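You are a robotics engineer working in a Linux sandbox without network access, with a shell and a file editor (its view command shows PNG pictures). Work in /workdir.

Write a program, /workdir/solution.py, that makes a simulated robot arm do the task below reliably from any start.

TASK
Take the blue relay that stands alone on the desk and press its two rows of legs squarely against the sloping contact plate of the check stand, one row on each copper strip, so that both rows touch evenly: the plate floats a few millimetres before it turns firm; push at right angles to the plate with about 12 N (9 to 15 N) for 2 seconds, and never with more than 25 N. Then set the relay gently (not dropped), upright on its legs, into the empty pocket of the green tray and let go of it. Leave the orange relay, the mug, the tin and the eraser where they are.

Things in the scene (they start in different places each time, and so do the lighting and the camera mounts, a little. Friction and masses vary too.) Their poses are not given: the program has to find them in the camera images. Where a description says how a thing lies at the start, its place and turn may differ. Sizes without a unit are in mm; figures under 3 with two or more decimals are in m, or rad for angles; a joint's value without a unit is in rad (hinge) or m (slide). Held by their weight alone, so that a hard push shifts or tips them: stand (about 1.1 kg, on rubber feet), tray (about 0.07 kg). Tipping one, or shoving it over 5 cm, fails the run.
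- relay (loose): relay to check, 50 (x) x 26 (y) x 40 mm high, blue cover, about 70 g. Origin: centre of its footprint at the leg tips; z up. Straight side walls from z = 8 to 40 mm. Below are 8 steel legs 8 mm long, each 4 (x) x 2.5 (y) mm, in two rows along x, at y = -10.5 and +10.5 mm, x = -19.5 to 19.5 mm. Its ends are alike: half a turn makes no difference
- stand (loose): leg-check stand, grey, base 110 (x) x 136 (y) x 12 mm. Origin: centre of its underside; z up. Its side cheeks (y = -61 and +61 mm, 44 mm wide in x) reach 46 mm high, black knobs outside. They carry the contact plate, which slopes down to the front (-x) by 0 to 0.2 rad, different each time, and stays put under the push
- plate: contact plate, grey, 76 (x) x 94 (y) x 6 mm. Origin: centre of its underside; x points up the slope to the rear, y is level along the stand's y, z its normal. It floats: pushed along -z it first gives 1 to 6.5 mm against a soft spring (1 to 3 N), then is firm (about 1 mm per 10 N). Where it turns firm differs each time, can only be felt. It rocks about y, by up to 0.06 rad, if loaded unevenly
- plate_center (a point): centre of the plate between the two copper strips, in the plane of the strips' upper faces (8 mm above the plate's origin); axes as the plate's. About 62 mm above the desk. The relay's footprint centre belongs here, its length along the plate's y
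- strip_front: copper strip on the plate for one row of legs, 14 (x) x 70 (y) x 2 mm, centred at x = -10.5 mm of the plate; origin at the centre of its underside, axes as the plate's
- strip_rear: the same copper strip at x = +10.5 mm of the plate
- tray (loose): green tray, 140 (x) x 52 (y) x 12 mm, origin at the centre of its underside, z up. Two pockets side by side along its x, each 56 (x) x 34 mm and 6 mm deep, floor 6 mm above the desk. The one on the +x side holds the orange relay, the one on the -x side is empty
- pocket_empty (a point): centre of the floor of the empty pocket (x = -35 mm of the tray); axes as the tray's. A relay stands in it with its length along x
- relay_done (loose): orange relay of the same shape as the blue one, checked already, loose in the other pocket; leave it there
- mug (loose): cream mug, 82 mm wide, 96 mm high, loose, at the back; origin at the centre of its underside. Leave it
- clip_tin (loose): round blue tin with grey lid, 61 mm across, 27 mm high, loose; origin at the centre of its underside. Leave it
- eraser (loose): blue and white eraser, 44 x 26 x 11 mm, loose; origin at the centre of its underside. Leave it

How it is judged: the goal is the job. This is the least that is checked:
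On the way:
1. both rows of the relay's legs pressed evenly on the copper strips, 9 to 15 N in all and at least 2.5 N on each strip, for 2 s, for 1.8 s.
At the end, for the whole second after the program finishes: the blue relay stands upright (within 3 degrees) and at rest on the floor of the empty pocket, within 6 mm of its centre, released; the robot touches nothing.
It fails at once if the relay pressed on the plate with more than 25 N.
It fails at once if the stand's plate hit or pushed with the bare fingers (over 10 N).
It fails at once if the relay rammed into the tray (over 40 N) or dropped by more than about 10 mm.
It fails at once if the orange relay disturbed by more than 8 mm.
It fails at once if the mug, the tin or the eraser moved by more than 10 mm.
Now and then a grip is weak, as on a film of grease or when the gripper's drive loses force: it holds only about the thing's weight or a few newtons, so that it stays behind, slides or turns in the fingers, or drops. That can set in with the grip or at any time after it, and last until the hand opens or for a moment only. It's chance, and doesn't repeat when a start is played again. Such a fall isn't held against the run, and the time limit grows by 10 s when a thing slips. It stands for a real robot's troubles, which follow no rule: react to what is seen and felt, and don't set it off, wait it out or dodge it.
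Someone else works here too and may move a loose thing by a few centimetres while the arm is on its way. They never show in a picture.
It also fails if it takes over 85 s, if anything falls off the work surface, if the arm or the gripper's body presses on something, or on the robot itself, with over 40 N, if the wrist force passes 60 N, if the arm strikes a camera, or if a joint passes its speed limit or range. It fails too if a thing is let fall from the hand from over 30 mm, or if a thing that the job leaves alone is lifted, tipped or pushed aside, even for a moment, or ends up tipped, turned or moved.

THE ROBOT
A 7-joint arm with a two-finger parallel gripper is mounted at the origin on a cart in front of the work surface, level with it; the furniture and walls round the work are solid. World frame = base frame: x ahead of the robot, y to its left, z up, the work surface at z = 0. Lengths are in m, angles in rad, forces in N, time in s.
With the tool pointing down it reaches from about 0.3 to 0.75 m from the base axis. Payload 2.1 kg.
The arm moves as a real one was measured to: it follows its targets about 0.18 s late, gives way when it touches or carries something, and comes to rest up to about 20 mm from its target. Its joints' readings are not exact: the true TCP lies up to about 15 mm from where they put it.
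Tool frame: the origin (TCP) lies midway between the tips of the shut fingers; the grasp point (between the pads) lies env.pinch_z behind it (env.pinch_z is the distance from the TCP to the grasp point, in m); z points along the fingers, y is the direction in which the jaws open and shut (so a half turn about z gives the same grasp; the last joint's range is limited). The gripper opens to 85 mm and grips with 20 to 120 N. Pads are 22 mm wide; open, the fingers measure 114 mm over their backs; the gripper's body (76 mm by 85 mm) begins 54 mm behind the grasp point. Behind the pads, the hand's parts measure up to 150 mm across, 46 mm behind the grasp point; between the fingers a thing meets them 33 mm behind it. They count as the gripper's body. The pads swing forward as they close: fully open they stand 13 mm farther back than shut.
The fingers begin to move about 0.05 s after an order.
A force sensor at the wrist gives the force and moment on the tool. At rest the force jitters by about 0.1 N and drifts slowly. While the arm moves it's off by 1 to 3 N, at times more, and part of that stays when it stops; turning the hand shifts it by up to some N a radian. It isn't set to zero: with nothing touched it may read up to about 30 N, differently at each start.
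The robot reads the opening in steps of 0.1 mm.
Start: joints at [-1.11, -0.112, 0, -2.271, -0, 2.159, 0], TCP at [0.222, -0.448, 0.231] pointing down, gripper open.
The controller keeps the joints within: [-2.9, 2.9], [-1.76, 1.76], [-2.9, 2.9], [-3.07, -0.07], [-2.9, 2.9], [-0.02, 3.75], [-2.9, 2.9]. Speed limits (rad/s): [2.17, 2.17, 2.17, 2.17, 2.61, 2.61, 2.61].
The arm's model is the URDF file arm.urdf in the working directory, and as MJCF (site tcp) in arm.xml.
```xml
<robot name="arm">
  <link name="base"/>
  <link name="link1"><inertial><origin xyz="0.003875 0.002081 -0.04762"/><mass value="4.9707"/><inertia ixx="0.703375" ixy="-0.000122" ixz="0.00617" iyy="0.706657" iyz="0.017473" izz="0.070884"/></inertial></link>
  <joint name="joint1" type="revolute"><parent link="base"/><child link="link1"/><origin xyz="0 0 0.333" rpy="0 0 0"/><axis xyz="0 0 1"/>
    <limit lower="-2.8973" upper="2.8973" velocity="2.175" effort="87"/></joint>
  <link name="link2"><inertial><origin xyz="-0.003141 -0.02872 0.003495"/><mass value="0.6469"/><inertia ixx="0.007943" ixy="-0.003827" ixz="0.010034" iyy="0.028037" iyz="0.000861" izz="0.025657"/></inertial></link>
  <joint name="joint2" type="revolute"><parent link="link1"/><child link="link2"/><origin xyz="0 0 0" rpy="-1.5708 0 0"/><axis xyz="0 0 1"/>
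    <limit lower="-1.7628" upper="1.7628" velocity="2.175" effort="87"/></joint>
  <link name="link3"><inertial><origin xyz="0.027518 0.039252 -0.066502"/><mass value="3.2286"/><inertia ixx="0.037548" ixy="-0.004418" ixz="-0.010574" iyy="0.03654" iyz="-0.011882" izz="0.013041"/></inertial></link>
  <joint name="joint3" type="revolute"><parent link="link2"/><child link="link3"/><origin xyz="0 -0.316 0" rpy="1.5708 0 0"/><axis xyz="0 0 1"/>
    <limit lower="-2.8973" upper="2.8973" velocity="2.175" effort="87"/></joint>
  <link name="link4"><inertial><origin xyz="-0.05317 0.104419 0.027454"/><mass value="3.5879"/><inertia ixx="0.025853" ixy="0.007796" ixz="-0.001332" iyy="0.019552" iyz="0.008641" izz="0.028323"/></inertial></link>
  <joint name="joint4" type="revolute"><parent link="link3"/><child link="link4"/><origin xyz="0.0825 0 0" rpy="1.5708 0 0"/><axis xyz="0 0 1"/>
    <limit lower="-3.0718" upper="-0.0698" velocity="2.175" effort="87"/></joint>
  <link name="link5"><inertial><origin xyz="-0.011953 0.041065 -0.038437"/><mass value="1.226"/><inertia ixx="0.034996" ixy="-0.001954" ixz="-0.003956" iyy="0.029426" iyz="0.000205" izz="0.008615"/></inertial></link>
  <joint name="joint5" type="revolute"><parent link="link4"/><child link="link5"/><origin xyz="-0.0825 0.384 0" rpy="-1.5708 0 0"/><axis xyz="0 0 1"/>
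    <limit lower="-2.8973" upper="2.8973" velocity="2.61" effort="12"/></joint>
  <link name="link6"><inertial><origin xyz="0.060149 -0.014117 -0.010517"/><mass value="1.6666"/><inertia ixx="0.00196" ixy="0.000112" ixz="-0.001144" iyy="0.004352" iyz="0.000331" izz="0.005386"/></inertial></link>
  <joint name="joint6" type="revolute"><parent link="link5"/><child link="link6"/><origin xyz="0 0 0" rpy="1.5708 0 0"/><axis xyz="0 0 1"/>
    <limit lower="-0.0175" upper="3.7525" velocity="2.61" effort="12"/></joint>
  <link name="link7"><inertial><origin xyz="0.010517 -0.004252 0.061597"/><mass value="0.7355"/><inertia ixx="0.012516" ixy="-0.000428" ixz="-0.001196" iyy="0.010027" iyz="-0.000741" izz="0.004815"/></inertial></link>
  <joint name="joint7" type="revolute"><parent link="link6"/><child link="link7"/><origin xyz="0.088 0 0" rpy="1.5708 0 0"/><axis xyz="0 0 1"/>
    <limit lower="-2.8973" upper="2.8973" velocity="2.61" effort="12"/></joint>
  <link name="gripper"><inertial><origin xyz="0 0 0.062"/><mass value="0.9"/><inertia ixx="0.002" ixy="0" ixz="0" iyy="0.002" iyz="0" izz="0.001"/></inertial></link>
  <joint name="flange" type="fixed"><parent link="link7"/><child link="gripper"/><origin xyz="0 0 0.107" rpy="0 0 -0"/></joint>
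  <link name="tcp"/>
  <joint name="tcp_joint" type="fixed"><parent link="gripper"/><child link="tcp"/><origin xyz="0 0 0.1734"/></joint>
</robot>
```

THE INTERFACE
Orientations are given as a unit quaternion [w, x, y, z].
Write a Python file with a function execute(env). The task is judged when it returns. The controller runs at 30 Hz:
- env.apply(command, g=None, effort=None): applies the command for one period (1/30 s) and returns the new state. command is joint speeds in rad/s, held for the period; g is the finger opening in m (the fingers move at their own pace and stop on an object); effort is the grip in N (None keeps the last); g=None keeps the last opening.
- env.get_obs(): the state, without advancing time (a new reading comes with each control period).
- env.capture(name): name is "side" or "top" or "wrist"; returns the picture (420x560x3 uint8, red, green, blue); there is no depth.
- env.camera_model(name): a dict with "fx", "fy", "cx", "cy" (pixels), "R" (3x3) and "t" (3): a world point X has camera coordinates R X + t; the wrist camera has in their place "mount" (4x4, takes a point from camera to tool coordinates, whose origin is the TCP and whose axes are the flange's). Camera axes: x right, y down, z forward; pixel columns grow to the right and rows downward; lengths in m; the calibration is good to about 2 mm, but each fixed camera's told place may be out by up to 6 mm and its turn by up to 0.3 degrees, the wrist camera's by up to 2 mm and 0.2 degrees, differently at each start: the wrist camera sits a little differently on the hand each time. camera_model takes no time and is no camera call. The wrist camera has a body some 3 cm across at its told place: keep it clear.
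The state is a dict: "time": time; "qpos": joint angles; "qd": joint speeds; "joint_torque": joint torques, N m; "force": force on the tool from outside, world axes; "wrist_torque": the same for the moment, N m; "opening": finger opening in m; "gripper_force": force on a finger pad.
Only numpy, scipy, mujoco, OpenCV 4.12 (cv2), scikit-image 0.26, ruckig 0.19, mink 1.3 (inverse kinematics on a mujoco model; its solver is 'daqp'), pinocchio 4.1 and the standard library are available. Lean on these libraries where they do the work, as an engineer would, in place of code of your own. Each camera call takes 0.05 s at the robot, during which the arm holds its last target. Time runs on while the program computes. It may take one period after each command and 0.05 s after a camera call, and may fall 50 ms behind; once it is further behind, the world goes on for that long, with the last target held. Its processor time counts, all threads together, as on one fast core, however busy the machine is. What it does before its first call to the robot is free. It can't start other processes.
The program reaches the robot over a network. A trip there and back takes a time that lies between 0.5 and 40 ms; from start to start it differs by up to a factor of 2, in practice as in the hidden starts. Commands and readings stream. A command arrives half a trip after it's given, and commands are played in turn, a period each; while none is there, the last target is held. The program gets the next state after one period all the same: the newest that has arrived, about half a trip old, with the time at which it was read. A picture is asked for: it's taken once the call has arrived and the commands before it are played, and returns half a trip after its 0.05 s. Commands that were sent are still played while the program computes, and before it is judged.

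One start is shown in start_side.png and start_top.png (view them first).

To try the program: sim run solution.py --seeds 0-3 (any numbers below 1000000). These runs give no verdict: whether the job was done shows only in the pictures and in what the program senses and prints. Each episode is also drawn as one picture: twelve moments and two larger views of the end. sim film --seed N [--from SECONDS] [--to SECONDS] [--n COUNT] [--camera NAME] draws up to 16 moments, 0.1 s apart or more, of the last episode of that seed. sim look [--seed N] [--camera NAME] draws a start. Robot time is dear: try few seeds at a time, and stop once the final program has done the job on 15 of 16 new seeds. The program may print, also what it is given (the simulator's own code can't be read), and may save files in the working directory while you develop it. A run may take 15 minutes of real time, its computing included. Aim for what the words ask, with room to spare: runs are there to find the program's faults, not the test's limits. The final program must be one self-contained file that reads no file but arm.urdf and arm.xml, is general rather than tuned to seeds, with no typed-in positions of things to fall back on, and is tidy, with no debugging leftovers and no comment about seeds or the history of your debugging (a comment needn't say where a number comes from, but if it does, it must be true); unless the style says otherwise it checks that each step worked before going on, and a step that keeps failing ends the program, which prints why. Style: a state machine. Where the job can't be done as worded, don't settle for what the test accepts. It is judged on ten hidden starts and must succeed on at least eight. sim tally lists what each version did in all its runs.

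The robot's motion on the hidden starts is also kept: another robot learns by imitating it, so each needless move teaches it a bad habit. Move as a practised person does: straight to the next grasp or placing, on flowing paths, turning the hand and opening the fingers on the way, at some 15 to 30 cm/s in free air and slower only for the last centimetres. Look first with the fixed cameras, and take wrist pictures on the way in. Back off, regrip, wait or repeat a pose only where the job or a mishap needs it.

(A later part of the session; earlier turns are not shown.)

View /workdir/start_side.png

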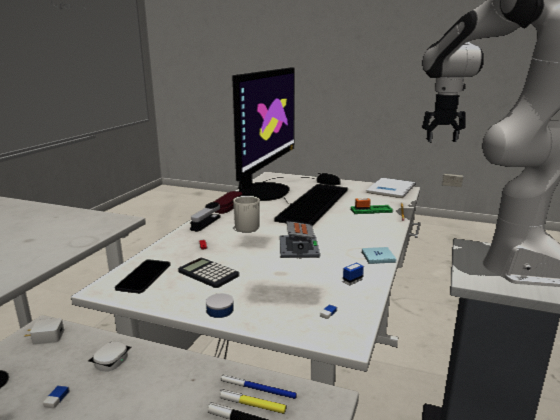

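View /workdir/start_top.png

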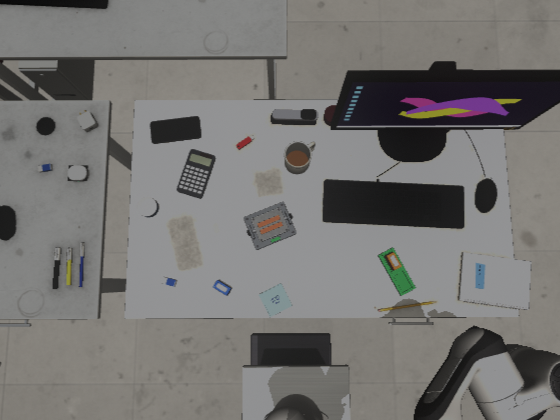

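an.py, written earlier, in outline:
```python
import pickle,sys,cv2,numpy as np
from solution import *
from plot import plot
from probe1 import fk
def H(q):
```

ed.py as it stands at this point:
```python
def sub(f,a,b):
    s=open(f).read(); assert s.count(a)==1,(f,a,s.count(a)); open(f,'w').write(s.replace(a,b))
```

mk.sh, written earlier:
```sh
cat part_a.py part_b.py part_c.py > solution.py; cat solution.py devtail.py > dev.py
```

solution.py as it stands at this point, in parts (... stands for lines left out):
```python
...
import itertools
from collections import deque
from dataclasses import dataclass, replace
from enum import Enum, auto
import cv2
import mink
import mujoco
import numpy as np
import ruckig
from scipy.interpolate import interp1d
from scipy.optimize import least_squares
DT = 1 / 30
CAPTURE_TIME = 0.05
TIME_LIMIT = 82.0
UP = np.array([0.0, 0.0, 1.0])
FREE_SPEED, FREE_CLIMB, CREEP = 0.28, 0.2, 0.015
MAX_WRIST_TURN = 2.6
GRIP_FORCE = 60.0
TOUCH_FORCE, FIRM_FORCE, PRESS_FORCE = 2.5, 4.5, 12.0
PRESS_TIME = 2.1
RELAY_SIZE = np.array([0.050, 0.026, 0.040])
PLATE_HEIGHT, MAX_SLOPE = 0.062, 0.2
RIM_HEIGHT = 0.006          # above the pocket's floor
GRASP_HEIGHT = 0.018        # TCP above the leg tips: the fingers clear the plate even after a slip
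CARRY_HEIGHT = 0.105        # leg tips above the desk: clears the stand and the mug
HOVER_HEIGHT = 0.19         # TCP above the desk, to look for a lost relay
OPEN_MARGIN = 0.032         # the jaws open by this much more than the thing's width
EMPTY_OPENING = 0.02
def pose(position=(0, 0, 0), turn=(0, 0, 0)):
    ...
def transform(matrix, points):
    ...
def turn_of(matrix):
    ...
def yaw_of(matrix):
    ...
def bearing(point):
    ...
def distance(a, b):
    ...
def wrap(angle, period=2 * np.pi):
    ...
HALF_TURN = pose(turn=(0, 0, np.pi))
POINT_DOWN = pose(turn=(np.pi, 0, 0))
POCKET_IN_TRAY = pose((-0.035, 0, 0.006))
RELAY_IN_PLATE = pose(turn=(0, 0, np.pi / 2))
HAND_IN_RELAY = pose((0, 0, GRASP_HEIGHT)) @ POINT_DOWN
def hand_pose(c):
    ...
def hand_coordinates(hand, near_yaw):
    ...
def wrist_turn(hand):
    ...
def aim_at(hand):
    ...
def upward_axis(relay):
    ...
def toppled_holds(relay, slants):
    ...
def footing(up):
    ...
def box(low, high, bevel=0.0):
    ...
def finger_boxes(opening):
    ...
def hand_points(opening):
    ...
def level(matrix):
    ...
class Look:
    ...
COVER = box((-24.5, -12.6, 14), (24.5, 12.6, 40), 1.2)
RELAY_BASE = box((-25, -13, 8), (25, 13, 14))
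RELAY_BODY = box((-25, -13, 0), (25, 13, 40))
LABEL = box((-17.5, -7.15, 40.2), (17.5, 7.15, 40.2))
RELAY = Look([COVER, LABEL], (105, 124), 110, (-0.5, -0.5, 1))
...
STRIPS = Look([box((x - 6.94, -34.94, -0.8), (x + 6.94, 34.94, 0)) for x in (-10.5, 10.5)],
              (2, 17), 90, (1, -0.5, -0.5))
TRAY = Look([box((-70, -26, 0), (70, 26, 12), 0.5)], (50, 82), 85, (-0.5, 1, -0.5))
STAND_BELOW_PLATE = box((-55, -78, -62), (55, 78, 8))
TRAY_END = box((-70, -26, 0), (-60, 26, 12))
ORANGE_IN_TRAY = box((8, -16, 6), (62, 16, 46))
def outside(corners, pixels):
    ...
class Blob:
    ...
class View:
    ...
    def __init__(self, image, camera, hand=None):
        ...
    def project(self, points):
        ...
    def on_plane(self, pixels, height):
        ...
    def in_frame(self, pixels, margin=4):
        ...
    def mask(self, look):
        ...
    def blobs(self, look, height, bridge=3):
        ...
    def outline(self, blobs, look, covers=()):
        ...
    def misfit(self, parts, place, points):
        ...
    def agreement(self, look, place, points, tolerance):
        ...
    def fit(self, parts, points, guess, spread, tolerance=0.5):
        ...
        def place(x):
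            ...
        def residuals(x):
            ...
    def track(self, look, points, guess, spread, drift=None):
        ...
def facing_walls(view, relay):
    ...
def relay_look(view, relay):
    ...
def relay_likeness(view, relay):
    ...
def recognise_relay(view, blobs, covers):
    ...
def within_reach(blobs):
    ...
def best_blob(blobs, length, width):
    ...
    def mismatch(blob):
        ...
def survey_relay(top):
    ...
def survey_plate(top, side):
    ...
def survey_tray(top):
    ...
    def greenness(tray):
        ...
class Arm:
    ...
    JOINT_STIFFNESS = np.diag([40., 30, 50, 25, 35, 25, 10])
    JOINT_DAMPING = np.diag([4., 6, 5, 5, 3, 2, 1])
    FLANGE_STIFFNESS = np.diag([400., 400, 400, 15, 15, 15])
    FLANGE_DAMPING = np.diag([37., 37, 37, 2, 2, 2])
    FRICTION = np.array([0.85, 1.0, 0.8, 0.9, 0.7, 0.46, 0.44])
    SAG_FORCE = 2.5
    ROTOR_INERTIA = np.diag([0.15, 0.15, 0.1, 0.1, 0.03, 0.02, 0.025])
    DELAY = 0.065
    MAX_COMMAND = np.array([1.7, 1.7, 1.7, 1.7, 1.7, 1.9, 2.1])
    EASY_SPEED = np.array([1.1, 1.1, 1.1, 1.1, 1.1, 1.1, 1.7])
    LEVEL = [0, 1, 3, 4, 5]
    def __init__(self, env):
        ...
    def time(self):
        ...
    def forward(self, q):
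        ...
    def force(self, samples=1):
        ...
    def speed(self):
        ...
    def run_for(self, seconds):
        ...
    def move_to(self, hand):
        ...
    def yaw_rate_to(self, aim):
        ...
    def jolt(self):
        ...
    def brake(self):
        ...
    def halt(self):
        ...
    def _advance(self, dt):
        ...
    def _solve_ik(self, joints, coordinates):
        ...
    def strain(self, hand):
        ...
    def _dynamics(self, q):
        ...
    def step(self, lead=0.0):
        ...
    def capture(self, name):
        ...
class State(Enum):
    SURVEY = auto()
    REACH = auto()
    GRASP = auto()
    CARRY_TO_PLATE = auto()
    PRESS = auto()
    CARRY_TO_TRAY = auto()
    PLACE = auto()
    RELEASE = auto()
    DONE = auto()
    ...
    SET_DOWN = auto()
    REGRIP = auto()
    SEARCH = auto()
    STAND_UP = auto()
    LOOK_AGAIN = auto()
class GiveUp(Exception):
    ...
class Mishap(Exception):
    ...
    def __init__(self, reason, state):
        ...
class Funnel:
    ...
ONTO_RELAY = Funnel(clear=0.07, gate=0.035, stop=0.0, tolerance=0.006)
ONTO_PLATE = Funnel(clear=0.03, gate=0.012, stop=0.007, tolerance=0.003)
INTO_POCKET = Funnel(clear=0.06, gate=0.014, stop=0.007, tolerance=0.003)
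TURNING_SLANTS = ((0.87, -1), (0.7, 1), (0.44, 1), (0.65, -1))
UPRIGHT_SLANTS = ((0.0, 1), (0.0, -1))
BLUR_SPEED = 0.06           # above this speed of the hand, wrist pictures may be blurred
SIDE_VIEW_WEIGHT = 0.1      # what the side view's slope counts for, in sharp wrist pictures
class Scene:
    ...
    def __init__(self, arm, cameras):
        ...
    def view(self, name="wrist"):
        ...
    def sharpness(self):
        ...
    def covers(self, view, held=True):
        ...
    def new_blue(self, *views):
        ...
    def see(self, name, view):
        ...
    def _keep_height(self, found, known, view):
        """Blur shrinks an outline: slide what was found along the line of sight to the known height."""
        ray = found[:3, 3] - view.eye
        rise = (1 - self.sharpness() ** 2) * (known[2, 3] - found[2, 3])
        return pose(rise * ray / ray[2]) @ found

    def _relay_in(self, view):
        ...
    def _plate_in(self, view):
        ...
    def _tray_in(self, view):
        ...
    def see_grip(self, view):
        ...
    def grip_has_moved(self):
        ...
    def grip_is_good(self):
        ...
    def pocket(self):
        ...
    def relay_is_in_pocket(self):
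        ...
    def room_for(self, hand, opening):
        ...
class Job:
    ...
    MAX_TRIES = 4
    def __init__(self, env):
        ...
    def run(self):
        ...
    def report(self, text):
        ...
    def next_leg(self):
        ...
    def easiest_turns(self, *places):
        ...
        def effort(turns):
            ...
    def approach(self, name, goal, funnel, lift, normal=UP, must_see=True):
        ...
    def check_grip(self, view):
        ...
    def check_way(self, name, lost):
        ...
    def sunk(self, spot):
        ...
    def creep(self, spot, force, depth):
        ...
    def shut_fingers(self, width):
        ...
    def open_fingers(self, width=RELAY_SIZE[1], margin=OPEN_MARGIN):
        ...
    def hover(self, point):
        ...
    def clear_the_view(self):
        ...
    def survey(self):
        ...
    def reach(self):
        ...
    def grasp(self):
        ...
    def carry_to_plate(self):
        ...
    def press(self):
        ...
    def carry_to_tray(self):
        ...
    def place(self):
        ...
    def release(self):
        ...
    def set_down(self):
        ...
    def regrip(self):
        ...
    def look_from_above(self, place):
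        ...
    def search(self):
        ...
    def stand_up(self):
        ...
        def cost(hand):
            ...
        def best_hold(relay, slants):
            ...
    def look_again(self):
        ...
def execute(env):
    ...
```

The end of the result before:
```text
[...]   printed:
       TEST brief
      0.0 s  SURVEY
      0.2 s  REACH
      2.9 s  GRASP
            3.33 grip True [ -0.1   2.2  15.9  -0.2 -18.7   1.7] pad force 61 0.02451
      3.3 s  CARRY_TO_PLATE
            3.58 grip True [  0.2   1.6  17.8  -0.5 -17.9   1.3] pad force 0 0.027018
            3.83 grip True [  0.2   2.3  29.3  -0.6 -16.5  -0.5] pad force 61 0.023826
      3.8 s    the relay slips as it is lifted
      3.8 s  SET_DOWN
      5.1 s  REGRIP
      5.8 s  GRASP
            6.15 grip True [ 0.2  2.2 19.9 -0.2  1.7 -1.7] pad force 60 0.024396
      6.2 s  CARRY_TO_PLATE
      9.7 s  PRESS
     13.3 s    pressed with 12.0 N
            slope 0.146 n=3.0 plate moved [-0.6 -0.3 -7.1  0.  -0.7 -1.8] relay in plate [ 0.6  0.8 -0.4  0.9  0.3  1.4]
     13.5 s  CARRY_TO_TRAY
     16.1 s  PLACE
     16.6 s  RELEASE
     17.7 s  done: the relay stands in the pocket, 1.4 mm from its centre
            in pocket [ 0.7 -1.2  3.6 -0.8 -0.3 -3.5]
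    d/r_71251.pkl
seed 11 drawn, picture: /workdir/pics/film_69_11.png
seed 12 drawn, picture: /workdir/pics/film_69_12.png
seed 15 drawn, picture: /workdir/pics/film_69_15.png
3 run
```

```bash
cd /workdir && python3 - <<'E'
from an import *
L=pickle.load(open('d/r_39195.pkl','rb'))['LOG']
for l in L:
    if 7.7<l['time']<11.7 and (l['time']<9.4 or int(l['time']*30)%6==0): print('%.2f'%l['time'],'%.2f %.0f'%(l['opening']*1e3,l['gripper_force']),H(l['qpos'])[:3,3]*1e3,l['force']-l['force_zero'])
E
```

```text
7.74 25.31 18 [635.5 119.7 103.2] [ 4.8  5.1 -1.7]
7.78 25.31 18 [635.6 120.  101.3] [ 5.2  5.5 -2.2]
7.81 25.31 18 [635.7 120.2  99.5] [ 5.1  6.1 -2.1]
7.84 25.31 18 [635.8 120.4  97.9] [-0.3 -0.2 -0.4]
7.88 25.31 18 [636.1 120.6  96.4] [ 0.2 -0.2 -1.1]
7.91 25.31 18 [636.3 120.7  95. ] [-0.4 -0.1 -0.4]
7.94 25.31 18 [636.6 120.8  93.8] [-0.4 -0.1  0.2]
7.97 25.31 18 [636.8 120.9  92.9] [-0.3 -0.  -0. ]
8.01 25.31 18 [637.  120.9  92.1] [ 0.1 -0.1  0.2]
8.04 25.31 18 [637.1 120.9  91.2] [-0.4  0.2  0.2]
8.07 25.31 18 [637.2 121.   90.3] [-0.4  0.2  0.2]
8.11 25.31 18 [637.3 121.   89.4] [-0.3  0.   0.1]
8.14 25.31 18 [637.3 121.1  88.6] [-0.  -0.5 -0.3]
8.18 25.31 18 [637.4 121.1  88. ] [ 0.3  0.2 -0.3]
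8.21 25.31 18 [637.4 121.2  87.4] [ 0.1  0.3 -0. ]
8.24 25.31 18 [637.5 121.2  86.9] [ 0.4  0.3 -0.4]
8.28 25.31 18 [637.5 121.2  86.4] [ 0.5 -0.3  0.2]
8.31 25.31 18 [637.6 121.3  85.9] [ 0.1 -0.3  0.3]
8.34 25.31 18 [637.7 121.3  85.5] [-0.1 -0.   0.1]
8.38 25.31 18 [637.8 121.4  85.1] [-0.3 -0.2  1. ]
8.41 25.31 18 [637.9 121.4  84.9] [-0.3 -0.2  1.5]
8.44 25.31 18 [638.  121.4  84.7] [-0.4 -0.1  1.4]
8.47 25.31 18 [638.  121.5  84.6] [-0.7 -0.   1.4]
8.51 25.31 18 [638.1 121.5  84.5] [-0.2  0.1  1.6]
8.54 25.31 18 [638.1 121.5  84.3] [-0.2 -0.1  1.7]
8.57 25.31 18 [638.1 121.5  83.9] [-0.5 -0.4  1.9]
8.61 25.31 18 [638.2 121.5  83.5] [-0.3 -0.2  1.7]
8.64 25.31 18 [638.2 121.5  83. ] [-0.2 -0.1  2.1]
8.68 25.31 18 [638.2 121.5  82.4] [-0.6 -0.   2.1]
8.71 25.31 18 [638.3 121.5  81.7] [-0.3 -0.3  2.1]
8.74 25.31 18 [638.3 121.5  81. ] [0.  0.3 2.5]
8.78 25.31 18 [638.4 121.4  80.3] [-0.5  0.3  2.6]
8.81 25.31 18 [638.5 121.4  79.5] [-0.2  0.3  3.1]
8.84 25.31 18 [638.5 121.4  78.8] [-0.4  0.3  2.8]
8.88 25.31 18 [638.6 121.4  78.1] [-0.4 -0.   3. ]
8.91 24.51 64 [638.7 121.3  77.6] [-1.9 -0.   6.6]
8.94 24.51 64 [638.7 121.3  77.4] [-1.9  0.2  7. ]
8.97 24.51 64 [638.7 121.3  77.4] [-1.8  0.1  7.7]
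9.01 24.51 64 [638.7 121.3  77.4] [-1.6 -0.1  7.2]
9.04 24.51 64 [638.7 121.3  77.4] [-2.   0.1  7.7]
9.07 24.51 64 [638.7 121.3  77.4] [-1.4  0.4  7.4]
9.11 24.51 64 [638.6 121.3  77.4] [-1.3  0.2  7.6]
9.14 24.51 64 [638.6 121.3  77.3] [-1.   0.2  7.9]
9.18 24.51 64 [638.6 121.3  77.3] [-0.9  0.2  8.1]
9.21 24.51 65 [638.6 121.3  77.2] [-0.7  0.4  8.6]
9.24 24.51 65 [638.5 121.3  77.1] [-0.5  0.3  8.7]
9.28 24.51 65 [638.5 121.3  77.1] [-0.3  0.3  9.2]
9.31 24.51 65 [638.5 121.3  77. ] [-0.3  0.5  9.5]
9.34 24.51 65 [638.5 121.3  77. ] [-0.4  0.4  9.9]
9.38 24.51 65 [638.5 121.3  76.9] [-0.9  0.4 10.1]
9.41 24.51 65 [638.5 121.3  76.9] [-0.8  0.4 10.2]
9.61 24.51 65 [638.5 121.3  76.7] [-0.8  0.4 11.5]
9.81 24.51 65 [638.5 121.3  76.7] [-1.1  0.5 11.5]
10.01 24.51 65 [638.5 121.3  76.7] [-1.2  0.5 11.9]
10.21 24.51 65 [638.5 121.3  76.7] [-1.1  0.2 12.1]
10.41 24.51 65 [638.5 121.3  76.7] [-1.3  0.3 11.9]
10.61 24.51 65 [638.5 121.3  76.7] [-1.5  0.4 11.8]
10.81 24.51 65 [638.5 121.3  76.7] [-1.4  0.3 12. ]
11.01 24.51 65 [638.5 121.3  76.7] [-1.3  0.4 11.8]
11.21 24.51 65 [638.5 121.3  76.7] [-1.2  0.3 11.8]
11.41 24.51 65 [638.5 121.3  76.7] [-1.3  0.4 11.9]
11.60 24.51 65 [638.5 121.3  76.7] [-1.2  0.3 12.1]
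11.63 24.51 65 [638.6 121.3  76.7] [-1.9  0.1 11.9]
```

```bash
cd /workdir && python3 - <<'E'
from ed import sub
sub('part_c.py','"""Blur shrinks an outline: slide what was found along the line of sight to the known height."""','"""Blur shrinks an outline: slide the find along the line of sight to the known height."""')
E
sh mk.sh; grep -n -i -E 'seed|debug|pickle|todo' solution.py; md5sum solution.py; sim run solution.py --seeds 21-24 | grep -v -E ' s  (SURVEY|REACH|GRASP|CARRY_TO_PLATE|PRESS|CARRY_TO_TRAY|PLACE|RELEASE)$'
```

```text
85dfab01fd18b1242ea1be56e2731793  solution.py
seed 21: ran (14.43 s)
  peaks (forces smoothed over 0.04 s; joint_speed as a share of its limit): {'wrist_N': 11.63, 'joint_speed': 0.59}
  printed:
      9.2 s    pressed with 12.1 N
     13.1 s  done: the relay stands in the pocket, 0.4 mm from its centre
seed 22: ran (15.66 s)
  peaks (forces smoothed over 0.04 s; joint_speed as a share of its limit): {'wrist_N': 11.55, 'joint_speed': 0.66}
  printed:
      9.8 s    pressed with 12.1 N
     14.4 s  done: the relay stands in the pocket, 1.1 mm from its centre
seed 23: ran (15.12 s)
  peaks (forces smoothed over 0.04 s; joint_speed as a share of its limit): {'wrist_N': 11.27, 'joint_speed': 0.64}; upsets: ['relay was moved 27 mm at 0.8 s']
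  printed:
      9.7 s    pressed with 12.0 N
     13.8 s  done: the relay stands in the pocket, 1.4 mm from its centre
seed 24: ran (14.66 s)
  peaks (forces smoothed over 0.04 s; joint_speed as a share of its limit): {'wrist_N': 11.42, 'joint_speed': 0.49}; upsets: ['relay was moved 35 mm at 0.8 s']
  printed:
      9.1 s    pressed with 12.0 N
     13.4 s  done: the relay stands in the pocket, 1.1 mm from its centre
seed 21 drawn, picture: /workdir/pics/film_73_21.png
seed 22 drawn, picture: /workdir/pics/film_73_22.png
seed 23 drawn, picture: /workdir/pics/film_73_23.png
seed 24 drawn, picture: /workdir/pics/film_73_24.png
4 run
```

```bash
cd /workdir && sim run solution.py --seeds 25-30 | grep -v -E ' s  (SURVEY|REACH|GRASP|CARRY_TO_PLATE|PRESS|CARRY_TO_TRAY|PLACE|RELEASE)$'
```

```text
seed 25: ran (14.43 s)
  peaks (forces smoothed over 0.04 s; joint_speed as a share of its limit): {'wrist_N': 11.25, 'joint_speed': 0.56}
  printed:
      8.9 s    pressed with 12.0 N
     13.1 s  done: the relay stands in the pocket, 0.8 mm from its centre
seed 26: ran (16.14 s)
  peaks (forces smoothed over 0.04 s; joint_speed as a share of its limit): {'wrist_N': 11.54, 'joint_speed': 0.59}
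  printed:
     10.3 s    pressed with 12.1 N
     14.8 s  done: the relay stands in the pocket, 0.4 mm from its centre
seed 27: ran (17.06 s)
  peaks (forces smoothed over 0.04 s; joint_speed as a share of its limit): {'wrist_N': 11.65, 'joint_speed': 0.58}; upsets: ['relay was moved 32 mm at 2.2 s']
  printed:
     10.6 s    pressed with 12.0 N
     15.8 s  done: the relay stands in the pocket, 1.0 mm from its centre
seed 28: ran (16.31 s)
  peaks (forces smoothed over 0.04 s; joint_speed as a share of its limit): {'wrist_N': 11.4, 'joint_speed': 0.49}
  printed:
     11.2 s    pressed with 12.1 N
     15.0 s  done: the relay stands in the pocket, 1.1 mm from its centre
seed 29: ran (15.19 s)
  peaks (forces smoothed over 0.04 s; joint_speed as a share of its limit): {'wrist_N': 11.37, 'joint_speed': 0.4}
  printed:
      9.4 s    pressed with 12.0 N
     13.9 s  done: the relay stands in the pocket, 0.8 mm from its centre
seed 30: ran (15.09 s)
  peaks (forces smoothed over 0.04 s; joint_speed as a share of its limit): {'wrist_N': 11.13, 'joint_speed': 0.61}
  printed:
      9.4 s    pressed with 12.0 N
     13.8 s  done: the relay stands in the pocket, 0.1 mm from its centre
seed 25 drawn, picture: /workdir/pics/film_79_25.png
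seed 26 drawn, picture: /workdir/pics/film_79_26.png
seed 27 drawn, picture: /workdir/pics/film_79_27.png
seed 28 drawn, picture: /workdir/pics/film_79_28.png
seed 29 drawn, picture: /workdir/pics/film_79_29.png
seed 30 drawn, picture: /workdir/pics/film_79_30.png
6 run
```

```bash
cd /workdir && sim run solution.py --seeds 31-36 | grep -v -E ' s  (SURVEY|REACH|GRASP|CARRY_TO_PLATE|PRESS|CARRY_TO_TRAY|PLACE|RELEASE)$'; sim tally | tail -6
python3 - <<'E'
import cv2,glob,numpy as np
ims=[]
for s in range(21,37):
    f=sorted(glob.glob('/workdir/pics/film_*_%d.png'%s))[-1]; im=cv2.imread(f)[675:,:600]; im=cv2.resize(im,(400,300)); cv2.putText(im,str(s),(340,30),0,1,(0,0,255),2); ims.append(im)
cv2.imwrite('/workdir/pics/ends.png',np.vstack([np.hstack(ims[i:i+4]) for i in range(0,16,4)]))
E
```

View /workdir/pics/ends.png

```text
seed 31: ran (13.94 s)
  peaks (forces smoothed over 0.04 s; joint_speed as a share of its limit): {'wrist_N': 11.52, 'joint_speed': 0.52}; upsets: ['relay was moved 18 mm at 1.0 s']
  printed:
      8.8 s    pressed with 12.0 N
     12.6 s  done: the relay stands in the pocket, 1.5 mm from its centre
seed 32: ran (14.2 s)
  peaks (forces smoothed over 0.04 s; joint_speed as a share of its limit): {'wrist_N': 11.28, 'joint_speed': 0.53}
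  printed:
      8.9 s    pressed with 12.1 N
     12.9 s  done: the relay stands in the pocket, 0.3 mm from its centre
seed 33: ran (16.36 s)
  peaks (forces smoothed over 0.04 s; joint_speed as a share of its limit): {'wrist_N': 11.15, 'joint_speed': 0.35}; upsets: ['relay was moved 18 mm at 2.8 s']
  printed:
     10.8 s    pressed with 12.0 N
     15.1 s  done: the relay stands in the pocket, 0.9 mm from its centre
seed 34: ran (15.93 s)
  peaks (forces smoothed over 0.04 s; joint_speed as a share of its limit): {'wrist_N': 11.27, 'joint_speed': 0.39}
  printed:
     10.1 s    pressed with 12.0 N
     14.6 s  done: the relay stands in the pocket, 1.2 mm from its centre
seed 35: ran (16.07 s)
  peaks (forces smoothed over 0.04 s; joint_speed as a share of its limit): {'wrist_N': 11.47, 'joint_speed': 0.65}; upsets: ['relay was moved 22 mm at 2.3 s']
  printed:
     10.6 s    pressed with 12.0 N
     14.8 s  done: the relay stands in the pocket, 1.1 mm from its centre
seed 36: ran (14.14 s)
  peaks (forces smoothed over 0.04 s; joint_speed as a share of its limit): {'wrist_N': 11.08, 'joint_speed': 0.28}
  printed:
      8.8 s    pressed with 12.0 N
     12.8 s  done: the relay stands in the pocket, 1.4 mm from its centre
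seed 31 drawn, picture: /workdir/pics/film_85_31.png
seed 32 drawn, picture: /workdir/pics/film_85_32.png
seed 33 drawn, picture: /workdir/pics/film_85_33.png
seed 34 drawn, picture: /workdir/pics/film_85_34.png
seed 35 drawn, picture: /workdir/pics/film_85_35.png
seed 36 drawn, picture: /workdir/pics/film_85_36.png
6 run
version 13, dev.py: 6 runs, on seeds 11-16; peak wrist force 14 N, highest fall 0 mm, largest shift of a thing to be left alone 0 mm
version 14, dev.py: 2 runs, on seeds 11,15; peak wrist force 12 N, highest fall 0 mm, largest shift of a thing to be left alone 0 mm
version 15, solution.py: 4 runs, on seeds 17-20; peak wrist force 12 N, highest fall 0 mm, largest shift of a thing to be left alone 0 mm
version 16, dev1.py: 4 runs, on seeds 5,11-12,15; peak wrist force 12 N, highest fall 74 mm, largest shift of a thing to be left alone 0 mm
version 17, dev1.py: 3 runs, on seeds 11-12,15; peak wrist force 12 N, highest fall 0 mm, largest shift of a thing to be left alone 0 mm
version 18, solution.py as it stands: 16 runs, on seeds 21-36; peak wrist force 12 N, highest fall 0 mm, largest shift of a thing to be left alone 0 mm
```

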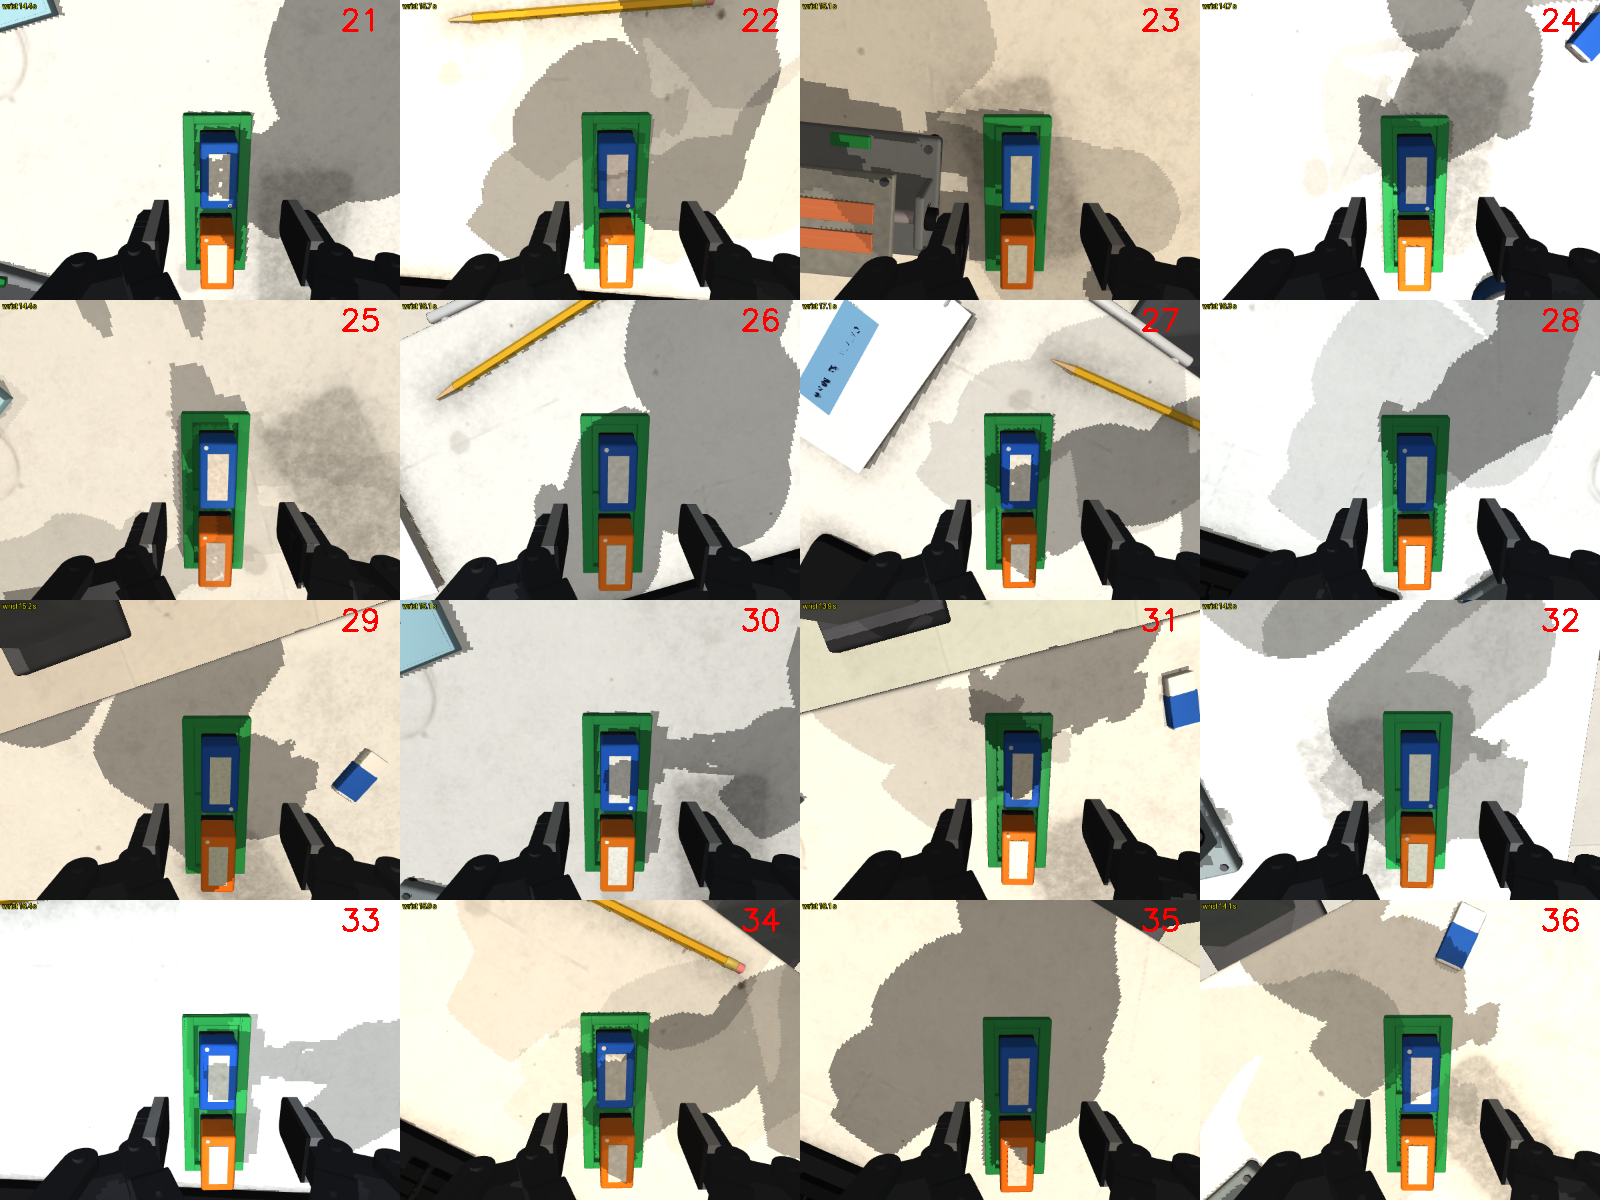

